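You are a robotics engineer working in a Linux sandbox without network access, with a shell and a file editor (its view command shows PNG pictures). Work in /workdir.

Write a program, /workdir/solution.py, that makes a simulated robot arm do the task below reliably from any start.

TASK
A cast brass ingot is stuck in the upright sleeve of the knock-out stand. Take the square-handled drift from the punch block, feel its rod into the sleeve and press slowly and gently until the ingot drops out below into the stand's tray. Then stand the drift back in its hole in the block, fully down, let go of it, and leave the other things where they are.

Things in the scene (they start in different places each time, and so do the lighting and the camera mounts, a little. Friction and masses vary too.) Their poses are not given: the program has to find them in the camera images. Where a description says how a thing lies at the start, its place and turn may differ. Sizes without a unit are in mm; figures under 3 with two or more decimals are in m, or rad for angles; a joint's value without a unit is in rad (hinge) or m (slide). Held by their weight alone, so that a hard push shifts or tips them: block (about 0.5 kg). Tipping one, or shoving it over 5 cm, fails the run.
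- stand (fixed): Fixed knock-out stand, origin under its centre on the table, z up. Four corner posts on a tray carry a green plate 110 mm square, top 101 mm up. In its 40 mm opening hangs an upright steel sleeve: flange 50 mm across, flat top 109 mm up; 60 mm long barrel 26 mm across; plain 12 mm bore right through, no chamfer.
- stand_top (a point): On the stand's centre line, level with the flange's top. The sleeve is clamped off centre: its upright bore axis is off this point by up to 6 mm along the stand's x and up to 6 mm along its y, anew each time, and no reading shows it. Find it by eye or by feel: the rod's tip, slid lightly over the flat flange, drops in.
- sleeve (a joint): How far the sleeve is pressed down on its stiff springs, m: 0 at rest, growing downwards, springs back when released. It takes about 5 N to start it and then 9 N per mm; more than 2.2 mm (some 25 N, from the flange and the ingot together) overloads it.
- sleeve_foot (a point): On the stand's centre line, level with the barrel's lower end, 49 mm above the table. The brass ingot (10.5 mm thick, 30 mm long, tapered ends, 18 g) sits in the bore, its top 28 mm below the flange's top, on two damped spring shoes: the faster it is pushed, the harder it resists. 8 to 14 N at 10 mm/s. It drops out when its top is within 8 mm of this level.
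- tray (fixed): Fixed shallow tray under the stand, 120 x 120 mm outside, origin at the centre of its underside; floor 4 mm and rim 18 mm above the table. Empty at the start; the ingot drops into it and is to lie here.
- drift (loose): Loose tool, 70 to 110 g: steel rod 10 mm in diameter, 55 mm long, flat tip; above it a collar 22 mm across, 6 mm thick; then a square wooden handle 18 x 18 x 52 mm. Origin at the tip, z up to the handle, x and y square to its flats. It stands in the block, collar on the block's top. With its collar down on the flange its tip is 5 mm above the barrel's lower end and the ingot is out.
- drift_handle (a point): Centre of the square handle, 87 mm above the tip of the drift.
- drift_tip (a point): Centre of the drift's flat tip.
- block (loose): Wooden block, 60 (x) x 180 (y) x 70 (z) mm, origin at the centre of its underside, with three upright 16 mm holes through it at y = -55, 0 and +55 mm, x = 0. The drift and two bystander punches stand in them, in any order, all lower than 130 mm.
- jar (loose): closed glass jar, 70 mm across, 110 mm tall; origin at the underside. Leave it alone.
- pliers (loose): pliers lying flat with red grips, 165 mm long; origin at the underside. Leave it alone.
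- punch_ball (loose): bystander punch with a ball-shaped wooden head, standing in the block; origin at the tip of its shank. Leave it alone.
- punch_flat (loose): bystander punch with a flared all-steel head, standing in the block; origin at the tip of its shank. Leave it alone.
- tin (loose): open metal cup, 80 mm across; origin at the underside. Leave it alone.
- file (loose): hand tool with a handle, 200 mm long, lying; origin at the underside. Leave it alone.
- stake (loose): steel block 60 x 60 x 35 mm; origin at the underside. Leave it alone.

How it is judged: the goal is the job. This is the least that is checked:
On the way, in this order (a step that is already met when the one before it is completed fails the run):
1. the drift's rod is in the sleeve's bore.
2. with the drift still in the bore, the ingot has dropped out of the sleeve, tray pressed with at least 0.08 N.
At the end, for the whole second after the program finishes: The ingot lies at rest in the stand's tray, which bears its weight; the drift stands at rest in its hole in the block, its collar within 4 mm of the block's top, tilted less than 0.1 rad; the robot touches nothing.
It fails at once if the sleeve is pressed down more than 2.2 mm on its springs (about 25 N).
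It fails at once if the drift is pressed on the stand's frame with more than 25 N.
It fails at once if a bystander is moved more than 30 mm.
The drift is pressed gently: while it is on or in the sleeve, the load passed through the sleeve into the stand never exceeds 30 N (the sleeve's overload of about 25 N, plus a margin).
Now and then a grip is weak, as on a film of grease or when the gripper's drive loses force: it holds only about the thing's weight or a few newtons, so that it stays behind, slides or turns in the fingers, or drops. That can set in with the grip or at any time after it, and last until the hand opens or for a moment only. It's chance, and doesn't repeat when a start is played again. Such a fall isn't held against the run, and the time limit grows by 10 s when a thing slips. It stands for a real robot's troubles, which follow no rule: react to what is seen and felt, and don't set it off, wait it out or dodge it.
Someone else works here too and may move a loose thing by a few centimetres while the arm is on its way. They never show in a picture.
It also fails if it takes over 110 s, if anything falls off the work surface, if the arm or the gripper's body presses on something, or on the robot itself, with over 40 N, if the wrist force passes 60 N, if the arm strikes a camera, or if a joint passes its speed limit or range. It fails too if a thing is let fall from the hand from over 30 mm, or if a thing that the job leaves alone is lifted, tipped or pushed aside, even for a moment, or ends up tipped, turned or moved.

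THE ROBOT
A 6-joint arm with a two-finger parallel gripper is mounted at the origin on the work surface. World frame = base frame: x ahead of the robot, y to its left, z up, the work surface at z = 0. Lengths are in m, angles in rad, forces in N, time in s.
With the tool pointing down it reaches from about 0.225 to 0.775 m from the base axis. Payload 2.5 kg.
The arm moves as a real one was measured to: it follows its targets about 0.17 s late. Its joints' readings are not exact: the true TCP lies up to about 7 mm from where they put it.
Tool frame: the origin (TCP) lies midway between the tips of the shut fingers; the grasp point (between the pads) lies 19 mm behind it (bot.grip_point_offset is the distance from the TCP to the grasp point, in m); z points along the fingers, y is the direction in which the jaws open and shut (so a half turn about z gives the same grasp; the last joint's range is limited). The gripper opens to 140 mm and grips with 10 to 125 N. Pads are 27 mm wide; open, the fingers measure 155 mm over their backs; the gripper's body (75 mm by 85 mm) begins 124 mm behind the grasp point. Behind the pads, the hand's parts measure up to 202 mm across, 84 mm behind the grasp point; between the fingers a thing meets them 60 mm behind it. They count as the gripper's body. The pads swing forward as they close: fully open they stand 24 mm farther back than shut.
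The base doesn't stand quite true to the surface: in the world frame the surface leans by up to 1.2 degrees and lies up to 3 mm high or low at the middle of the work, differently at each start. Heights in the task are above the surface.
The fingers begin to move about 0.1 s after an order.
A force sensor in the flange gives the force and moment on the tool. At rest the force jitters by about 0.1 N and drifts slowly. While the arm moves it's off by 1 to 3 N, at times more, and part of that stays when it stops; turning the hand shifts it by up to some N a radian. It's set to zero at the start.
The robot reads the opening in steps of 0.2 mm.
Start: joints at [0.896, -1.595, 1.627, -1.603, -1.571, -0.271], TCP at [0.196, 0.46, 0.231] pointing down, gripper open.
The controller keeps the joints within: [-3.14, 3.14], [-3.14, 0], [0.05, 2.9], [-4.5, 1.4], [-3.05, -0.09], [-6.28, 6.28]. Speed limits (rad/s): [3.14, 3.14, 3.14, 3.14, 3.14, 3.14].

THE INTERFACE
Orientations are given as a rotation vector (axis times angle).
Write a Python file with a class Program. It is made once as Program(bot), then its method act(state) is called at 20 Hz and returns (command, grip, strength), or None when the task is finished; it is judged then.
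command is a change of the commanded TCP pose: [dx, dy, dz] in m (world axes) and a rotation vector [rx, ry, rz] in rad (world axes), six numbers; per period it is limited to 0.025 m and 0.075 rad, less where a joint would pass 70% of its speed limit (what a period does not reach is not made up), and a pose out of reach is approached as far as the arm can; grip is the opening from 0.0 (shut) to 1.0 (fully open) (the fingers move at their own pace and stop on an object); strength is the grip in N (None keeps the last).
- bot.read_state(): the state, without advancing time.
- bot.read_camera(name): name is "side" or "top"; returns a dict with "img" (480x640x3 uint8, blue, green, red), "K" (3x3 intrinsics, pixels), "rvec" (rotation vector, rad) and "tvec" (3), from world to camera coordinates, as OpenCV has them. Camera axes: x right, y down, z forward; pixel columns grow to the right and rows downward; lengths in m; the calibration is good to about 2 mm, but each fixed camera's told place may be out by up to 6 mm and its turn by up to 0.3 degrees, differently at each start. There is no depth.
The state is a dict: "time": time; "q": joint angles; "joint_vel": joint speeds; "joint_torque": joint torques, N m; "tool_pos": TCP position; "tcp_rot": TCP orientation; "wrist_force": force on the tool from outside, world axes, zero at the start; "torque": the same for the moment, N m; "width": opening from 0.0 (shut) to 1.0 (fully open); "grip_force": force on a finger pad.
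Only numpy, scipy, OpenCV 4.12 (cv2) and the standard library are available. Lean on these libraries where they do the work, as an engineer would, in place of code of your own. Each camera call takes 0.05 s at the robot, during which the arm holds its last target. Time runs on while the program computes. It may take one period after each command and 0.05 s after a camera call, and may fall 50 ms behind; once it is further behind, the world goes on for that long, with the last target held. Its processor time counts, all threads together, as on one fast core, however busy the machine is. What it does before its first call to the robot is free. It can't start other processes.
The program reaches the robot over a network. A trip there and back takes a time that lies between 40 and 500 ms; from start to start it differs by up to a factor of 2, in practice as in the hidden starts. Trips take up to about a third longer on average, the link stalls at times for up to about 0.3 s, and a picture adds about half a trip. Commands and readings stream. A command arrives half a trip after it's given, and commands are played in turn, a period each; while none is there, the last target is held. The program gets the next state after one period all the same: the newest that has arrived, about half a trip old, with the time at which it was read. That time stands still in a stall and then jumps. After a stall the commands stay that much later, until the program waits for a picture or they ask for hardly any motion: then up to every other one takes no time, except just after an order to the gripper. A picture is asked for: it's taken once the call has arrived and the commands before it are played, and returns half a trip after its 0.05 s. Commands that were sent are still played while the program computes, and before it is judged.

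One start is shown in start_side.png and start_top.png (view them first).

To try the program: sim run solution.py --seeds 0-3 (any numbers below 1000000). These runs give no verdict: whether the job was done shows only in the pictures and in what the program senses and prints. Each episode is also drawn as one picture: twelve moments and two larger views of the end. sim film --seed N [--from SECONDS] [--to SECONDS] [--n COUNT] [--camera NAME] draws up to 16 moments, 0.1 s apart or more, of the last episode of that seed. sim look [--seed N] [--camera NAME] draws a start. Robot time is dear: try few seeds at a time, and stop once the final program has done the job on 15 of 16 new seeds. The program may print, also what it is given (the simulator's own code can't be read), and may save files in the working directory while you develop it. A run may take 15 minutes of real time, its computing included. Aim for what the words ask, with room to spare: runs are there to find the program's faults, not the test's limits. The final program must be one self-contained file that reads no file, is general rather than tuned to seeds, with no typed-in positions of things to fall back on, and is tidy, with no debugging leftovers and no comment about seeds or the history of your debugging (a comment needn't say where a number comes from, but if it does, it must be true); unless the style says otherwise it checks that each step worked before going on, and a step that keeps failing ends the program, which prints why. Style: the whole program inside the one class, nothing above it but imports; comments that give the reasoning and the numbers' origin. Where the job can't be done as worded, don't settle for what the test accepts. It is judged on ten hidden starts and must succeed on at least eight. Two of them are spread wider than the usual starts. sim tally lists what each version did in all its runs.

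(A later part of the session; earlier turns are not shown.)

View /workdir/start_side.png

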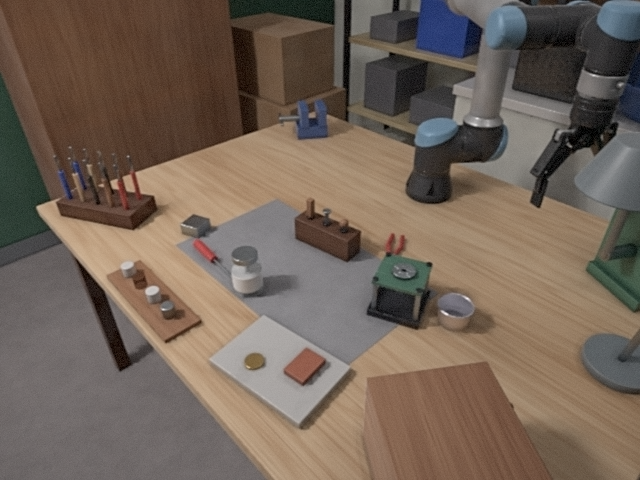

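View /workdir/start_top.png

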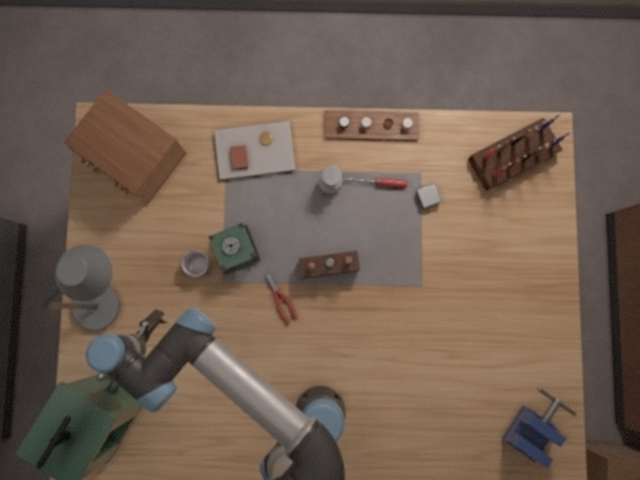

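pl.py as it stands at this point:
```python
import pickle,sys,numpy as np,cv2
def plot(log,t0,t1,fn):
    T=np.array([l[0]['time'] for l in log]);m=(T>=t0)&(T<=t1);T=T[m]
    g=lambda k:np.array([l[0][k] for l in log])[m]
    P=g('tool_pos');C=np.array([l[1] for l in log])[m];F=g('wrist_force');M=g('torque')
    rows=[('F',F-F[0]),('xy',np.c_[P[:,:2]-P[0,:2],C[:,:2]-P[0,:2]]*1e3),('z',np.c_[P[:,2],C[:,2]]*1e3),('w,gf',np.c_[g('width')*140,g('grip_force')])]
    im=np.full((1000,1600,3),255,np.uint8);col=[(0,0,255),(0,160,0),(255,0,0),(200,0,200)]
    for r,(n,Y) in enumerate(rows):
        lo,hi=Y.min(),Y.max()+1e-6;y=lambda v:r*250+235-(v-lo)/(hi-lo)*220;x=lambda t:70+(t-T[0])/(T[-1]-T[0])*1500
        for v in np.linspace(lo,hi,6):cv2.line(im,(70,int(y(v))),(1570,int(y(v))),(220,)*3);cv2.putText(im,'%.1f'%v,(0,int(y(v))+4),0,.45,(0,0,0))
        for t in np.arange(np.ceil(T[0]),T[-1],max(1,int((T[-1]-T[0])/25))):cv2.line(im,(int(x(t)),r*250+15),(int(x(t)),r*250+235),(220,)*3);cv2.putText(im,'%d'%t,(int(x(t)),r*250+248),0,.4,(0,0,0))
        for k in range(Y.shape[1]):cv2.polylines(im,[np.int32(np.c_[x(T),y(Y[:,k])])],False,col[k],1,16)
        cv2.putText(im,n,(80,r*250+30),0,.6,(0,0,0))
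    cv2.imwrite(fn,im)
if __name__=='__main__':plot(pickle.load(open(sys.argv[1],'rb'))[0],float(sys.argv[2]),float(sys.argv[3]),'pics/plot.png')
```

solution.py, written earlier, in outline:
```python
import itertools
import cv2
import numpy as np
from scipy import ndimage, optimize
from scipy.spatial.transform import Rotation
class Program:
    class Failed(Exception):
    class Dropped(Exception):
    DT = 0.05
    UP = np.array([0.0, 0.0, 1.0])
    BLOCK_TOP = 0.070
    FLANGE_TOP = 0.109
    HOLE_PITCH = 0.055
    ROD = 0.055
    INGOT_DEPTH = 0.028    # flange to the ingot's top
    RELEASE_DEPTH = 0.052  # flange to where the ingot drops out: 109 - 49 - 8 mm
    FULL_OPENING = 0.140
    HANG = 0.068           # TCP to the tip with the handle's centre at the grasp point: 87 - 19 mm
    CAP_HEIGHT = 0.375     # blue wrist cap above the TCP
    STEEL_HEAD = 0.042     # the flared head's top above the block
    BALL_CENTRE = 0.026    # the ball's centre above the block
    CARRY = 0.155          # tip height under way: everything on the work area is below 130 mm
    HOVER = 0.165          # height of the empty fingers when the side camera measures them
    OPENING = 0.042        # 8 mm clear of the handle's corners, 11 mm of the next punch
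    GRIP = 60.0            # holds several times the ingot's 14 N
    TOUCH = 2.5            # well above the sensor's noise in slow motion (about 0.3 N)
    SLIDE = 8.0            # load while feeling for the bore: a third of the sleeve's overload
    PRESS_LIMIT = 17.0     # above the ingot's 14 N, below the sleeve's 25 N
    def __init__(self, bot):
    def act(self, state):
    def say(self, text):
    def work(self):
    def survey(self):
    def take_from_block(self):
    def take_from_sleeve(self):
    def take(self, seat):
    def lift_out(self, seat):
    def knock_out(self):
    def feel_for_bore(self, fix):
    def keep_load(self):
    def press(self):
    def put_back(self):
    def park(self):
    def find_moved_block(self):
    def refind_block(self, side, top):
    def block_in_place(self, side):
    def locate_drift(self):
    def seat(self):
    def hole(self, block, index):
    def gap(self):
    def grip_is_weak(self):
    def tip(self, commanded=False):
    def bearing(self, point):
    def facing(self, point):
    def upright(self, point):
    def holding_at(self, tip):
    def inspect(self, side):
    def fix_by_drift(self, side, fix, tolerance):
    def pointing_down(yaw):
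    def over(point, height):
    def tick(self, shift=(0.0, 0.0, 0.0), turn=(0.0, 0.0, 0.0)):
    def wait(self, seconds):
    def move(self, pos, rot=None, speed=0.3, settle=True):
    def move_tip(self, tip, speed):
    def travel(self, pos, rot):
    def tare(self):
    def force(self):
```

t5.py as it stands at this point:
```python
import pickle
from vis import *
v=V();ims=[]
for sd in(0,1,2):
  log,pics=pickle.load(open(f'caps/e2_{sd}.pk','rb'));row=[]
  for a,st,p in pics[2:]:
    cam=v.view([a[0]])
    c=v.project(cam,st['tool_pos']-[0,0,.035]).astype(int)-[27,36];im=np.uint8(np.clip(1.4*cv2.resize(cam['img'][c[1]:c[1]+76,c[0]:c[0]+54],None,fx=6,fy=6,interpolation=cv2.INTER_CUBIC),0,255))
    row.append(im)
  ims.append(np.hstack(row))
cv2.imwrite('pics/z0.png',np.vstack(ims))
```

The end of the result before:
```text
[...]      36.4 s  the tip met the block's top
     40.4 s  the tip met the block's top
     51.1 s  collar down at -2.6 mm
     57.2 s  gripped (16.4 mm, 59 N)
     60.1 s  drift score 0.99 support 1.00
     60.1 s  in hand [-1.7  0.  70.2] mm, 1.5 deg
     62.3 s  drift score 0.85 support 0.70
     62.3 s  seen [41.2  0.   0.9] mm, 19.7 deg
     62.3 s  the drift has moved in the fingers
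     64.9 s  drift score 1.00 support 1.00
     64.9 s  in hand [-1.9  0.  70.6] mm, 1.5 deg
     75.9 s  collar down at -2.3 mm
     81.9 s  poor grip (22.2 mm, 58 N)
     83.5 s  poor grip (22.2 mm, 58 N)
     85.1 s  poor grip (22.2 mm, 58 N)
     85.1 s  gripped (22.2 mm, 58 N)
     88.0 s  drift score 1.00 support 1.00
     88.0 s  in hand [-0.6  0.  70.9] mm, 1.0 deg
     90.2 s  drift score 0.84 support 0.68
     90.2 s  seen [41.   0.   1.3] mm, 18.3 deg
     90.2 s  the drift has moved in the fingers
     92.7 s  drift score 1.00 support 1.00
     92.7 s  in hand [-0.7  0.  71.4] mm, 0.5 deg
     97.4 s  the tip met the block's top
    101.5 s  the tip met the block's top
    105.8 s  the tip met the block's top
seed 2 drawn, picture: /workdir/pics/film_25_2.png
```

```bash
cd /workdir; cat > sh.py <<'E'
import pickle,sys,numpy as np,cv2
from solution import Program
rows=[]
for sd in sys.argv[1:]:
  log,pics=pickle.load(open(f'caps/last_{sd}.pk','rb'));row=[]
  for k in pics[2:]:
    if k['cam']['name']!='side':continue
    p=Program(None);p.state=k['state'];p.rot=k['rot'];p.hang=k['hang'];p.fix=k['fix'];p.say=lambda t:None
    cam=p.corrected(dict(k['cam'],img=np.float32(k['cam']['img'])))
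    c=p.project(cam,p.state['tool_pos']-[0,0,.07]).astype(int)-[35,55];c=np.clip(c,0,[570,360]);Z=4
    im=np.uint8(np.clip(1.4*cv2.resize(cam['img'][c[1]:c[1]+120,c[0]:c[0]+70],None,fx=Z,fy=Z,interpolation=cv2.INTER_CUBIC),0,255))
    P=[]
    if k['where']=='hand':
        r=p.find_drift(cam)
        if r:P.append(p.drift_outline(cam,*r[:2],1.5)[0])
    P.append(p.block_outline(cam,k['block'],2)[0])
    for q in np.vstack(P):cv2.circle(im,tuple(((q-c+.5)*Z-.5).round().astype(int)),0,(0,255,255))
    cv2.putText(im,'%s %.1f'%(sd,p.state['time']),(3,470),0,.6,(0,0,255),2);row.append(im)
  row=(row+[row[0]*0]*7)[:7];rows.append(np.hstack(row))
cv2.imwrite('pics/z0.png',np.vstack(rows))
E
python3 sh.py 0 1 2; python3 pl.py caps/last_1.pk 16 47
```

View /workdir/pics/z0.png

View /workdir/pics/plot.png

View /workdir/pics/film_24_0.png

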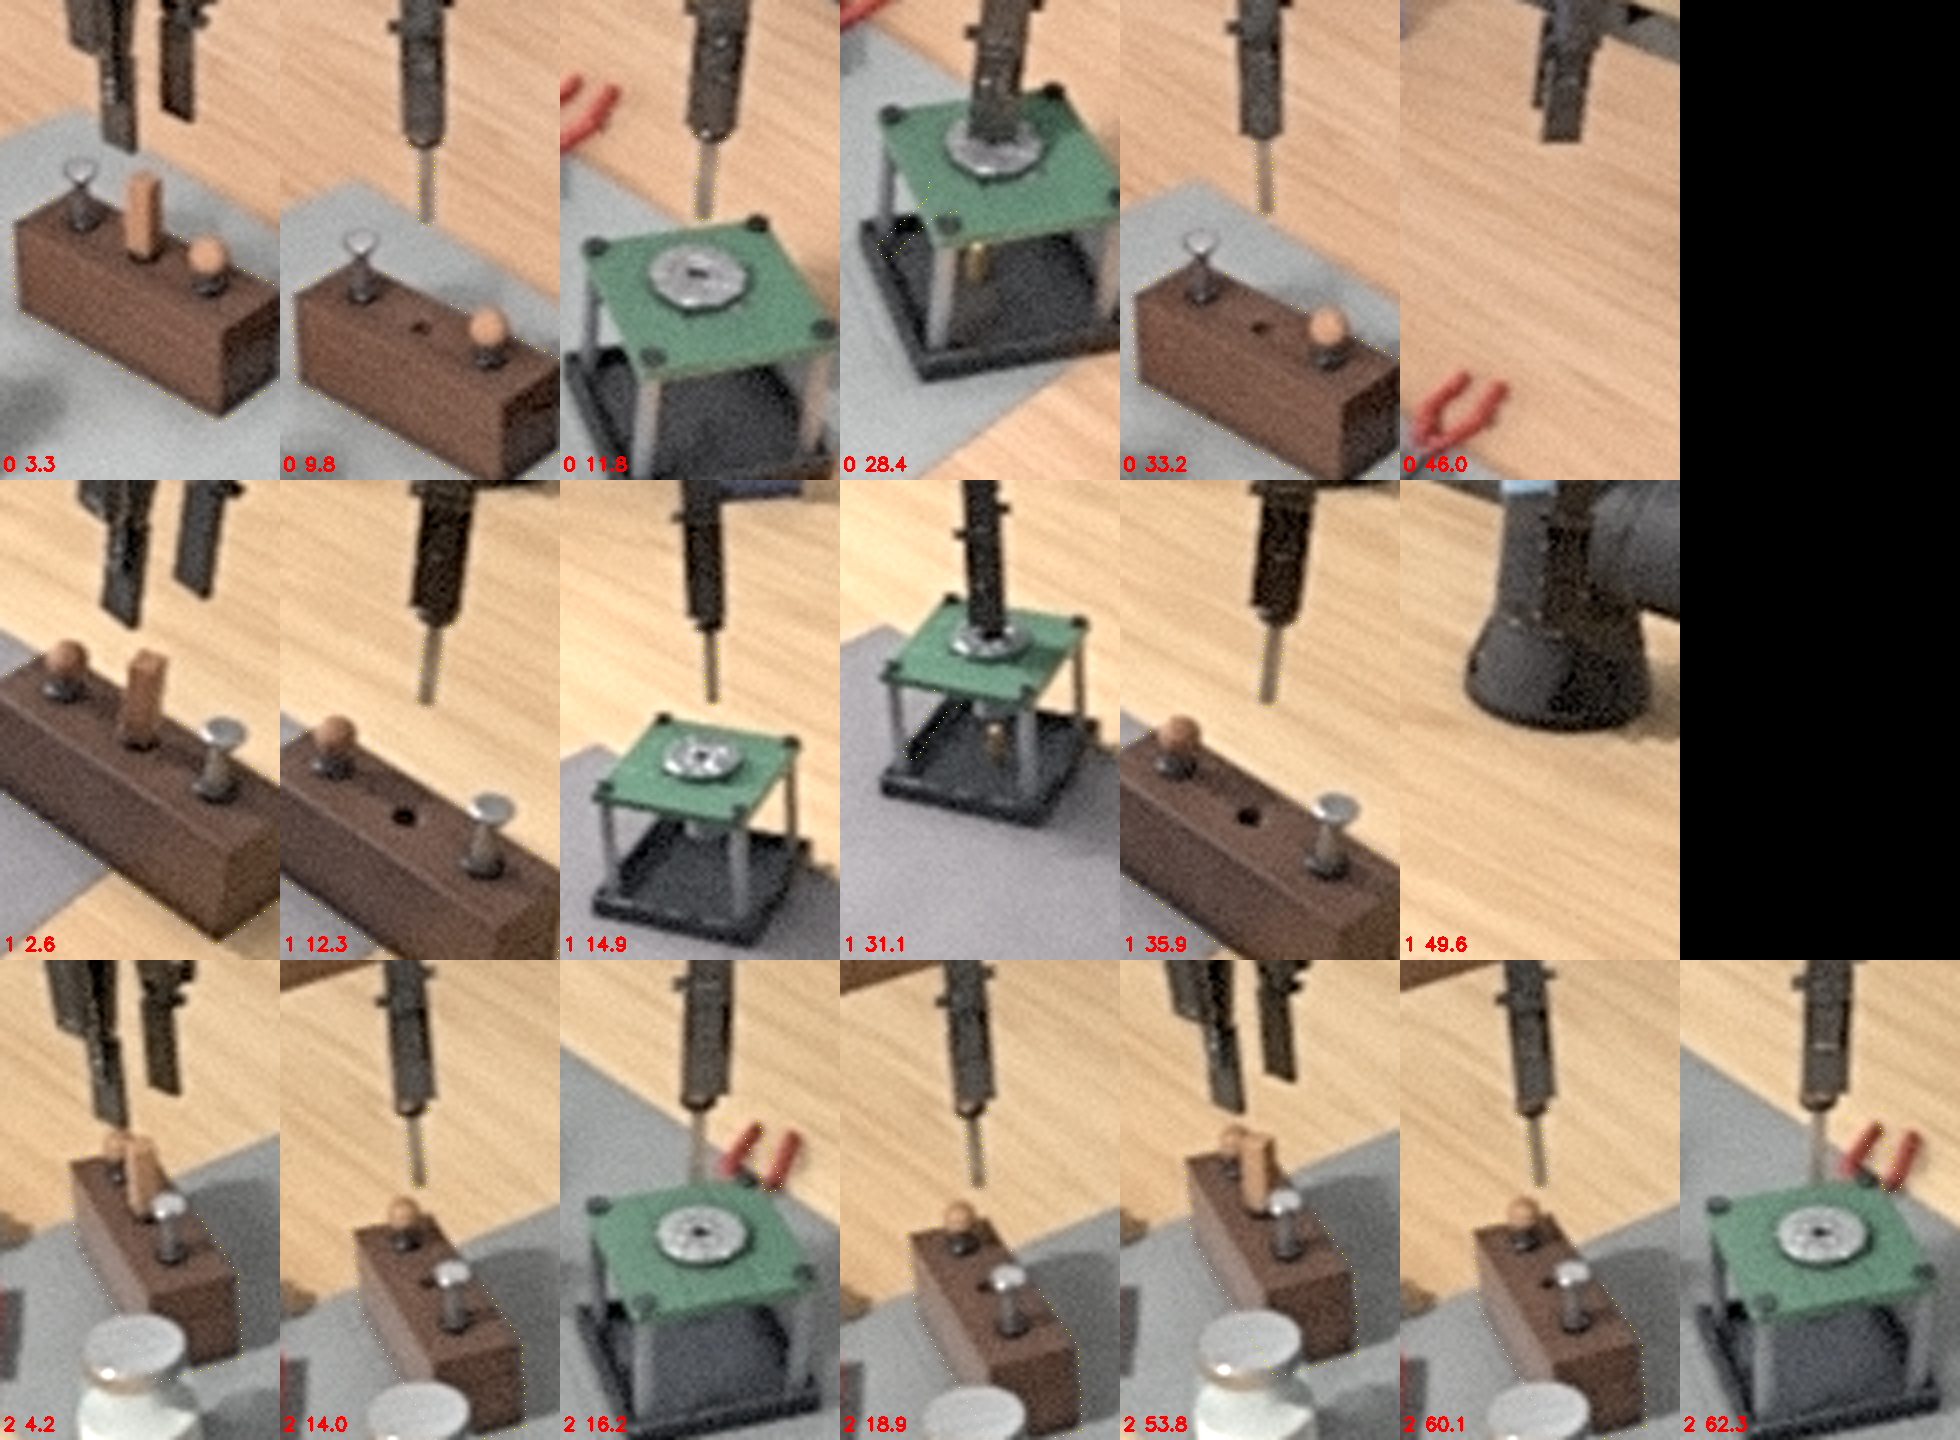

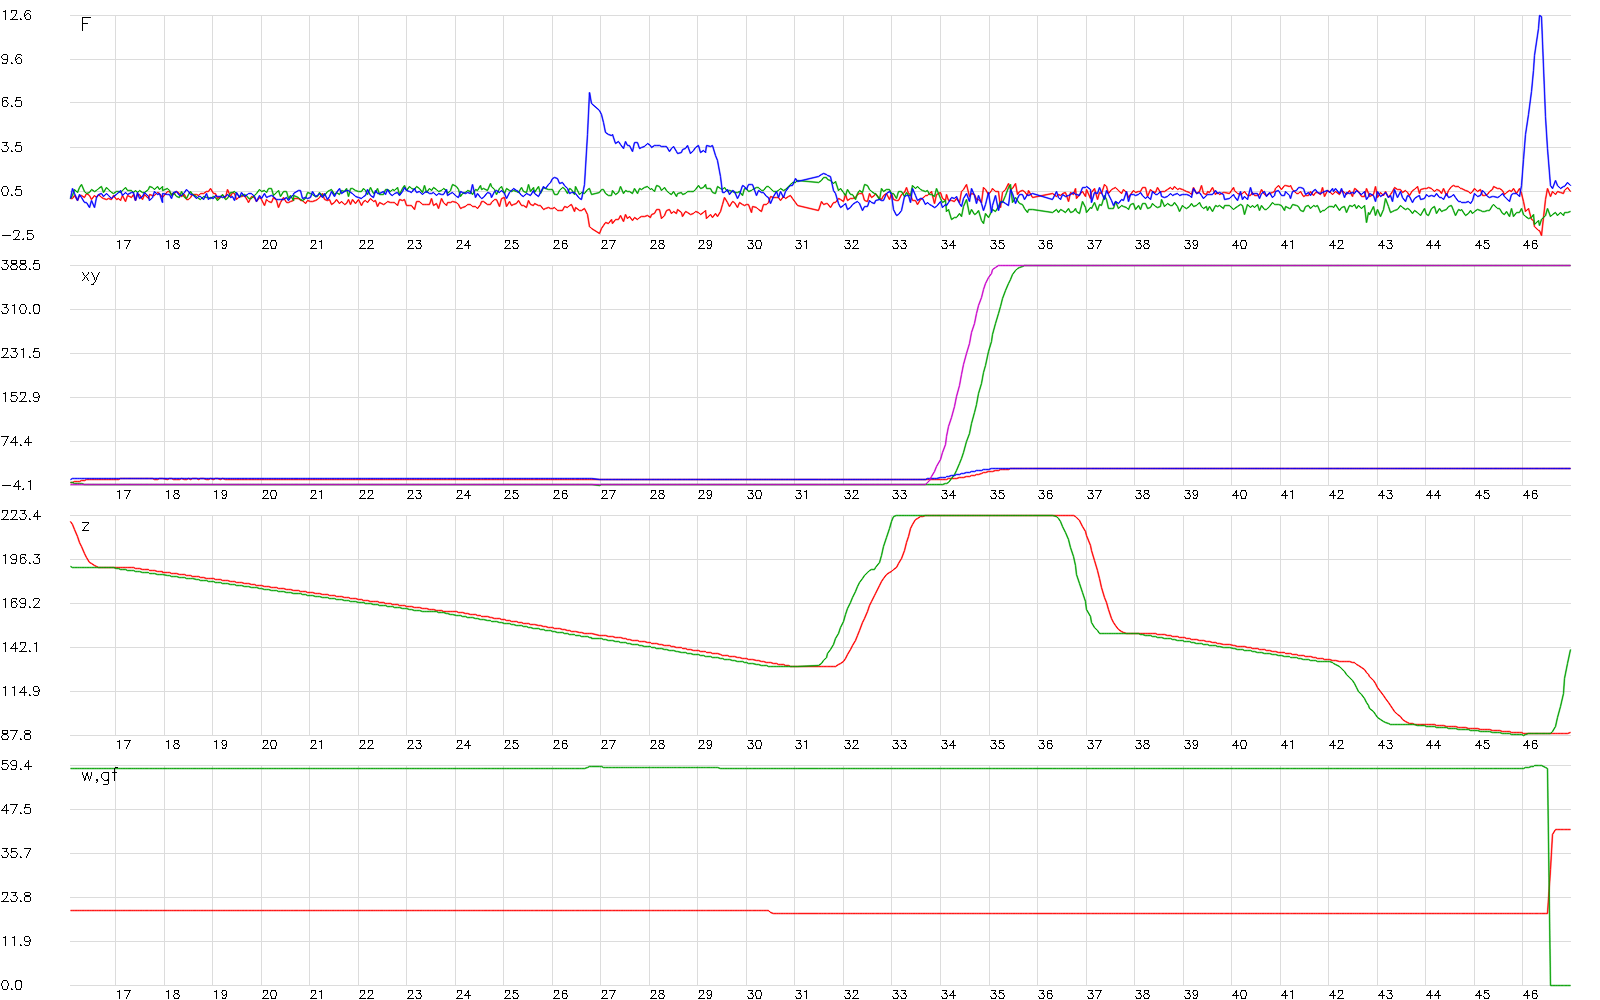

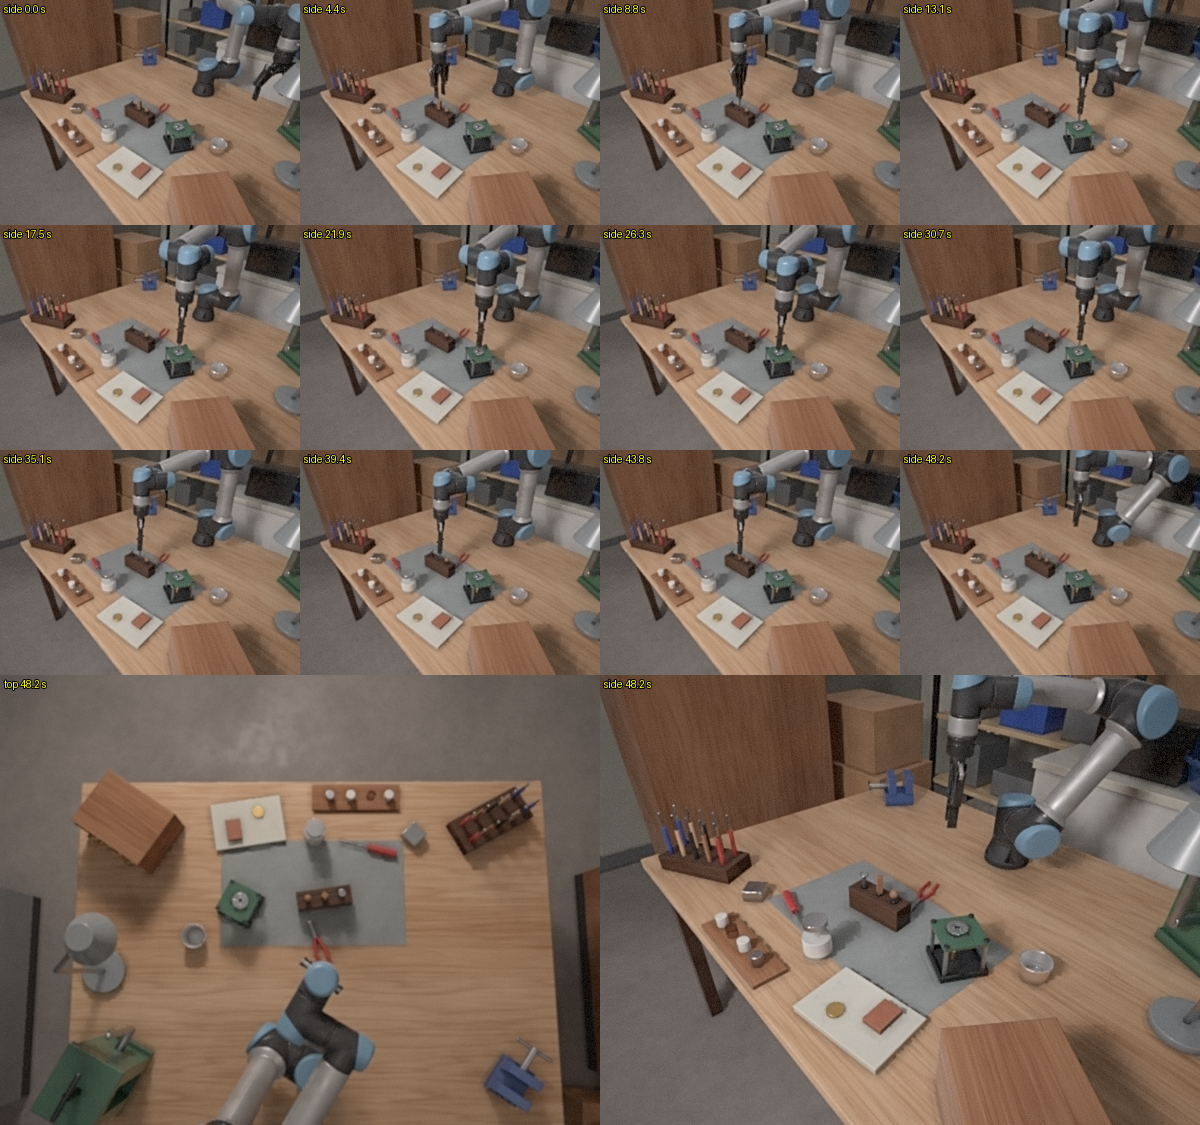

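```bash
cd /workdir; python3 pl.py caps/last_0.pk 17 34; cat > ing.py <<'E'
import pickle,sys,numpy as np,cv2
from solution import Program
ims=[]
for sd in sys.argv[1:]:
  log,pics=pickle.load(open(f'caps/last_{sd}.pk','rb'));p=Program(None)
  S=[k for k in pics if k['cam']['name']=='side']
  for k in (S[-3],S[-1]) if len(sys.argv)<4 else S[-1:]:
    cam=dict(k['cam'],img=np.float32(k['cam']['img']));p.fix=k['fix'];cam=p.corrected(cam);B=pics[-1]['bore']
    c=p.project(cam,B-[0,0,.07]).astype(int)-[40,40];Z=6
    im=np.uint8(np.clip(2*cv2.resize(cam['img'][c[1]:c[1]+80,c[0]:c[0]+80],None,fx=Z,fy=Z,interpolation=cv2.INTER_CUBIC),0,255))
    for q in p.project(cam,B-np.outer([0,.06,.075,.105],[0,0,1])):cv2.circle(im,tuple(((q-c+.5)*Z-.5).round().astype(int)),1,(0,0,255),-1)
    cv2.putText(im,sd,(3,20),0,.6,(0,0,255),2);ims.append(im)
ims+=[ims[0]*0]*(-len(ims)%4)
cv2.imwrite('pics/z1.png',np.vstack([np.hstack(ims[i:i+4]) for i in range(0,len(ims),4)]))
E
python3 ing.py 0 1
```

View /workdir/pics/z1.png

View /workdir/pics/plot.png

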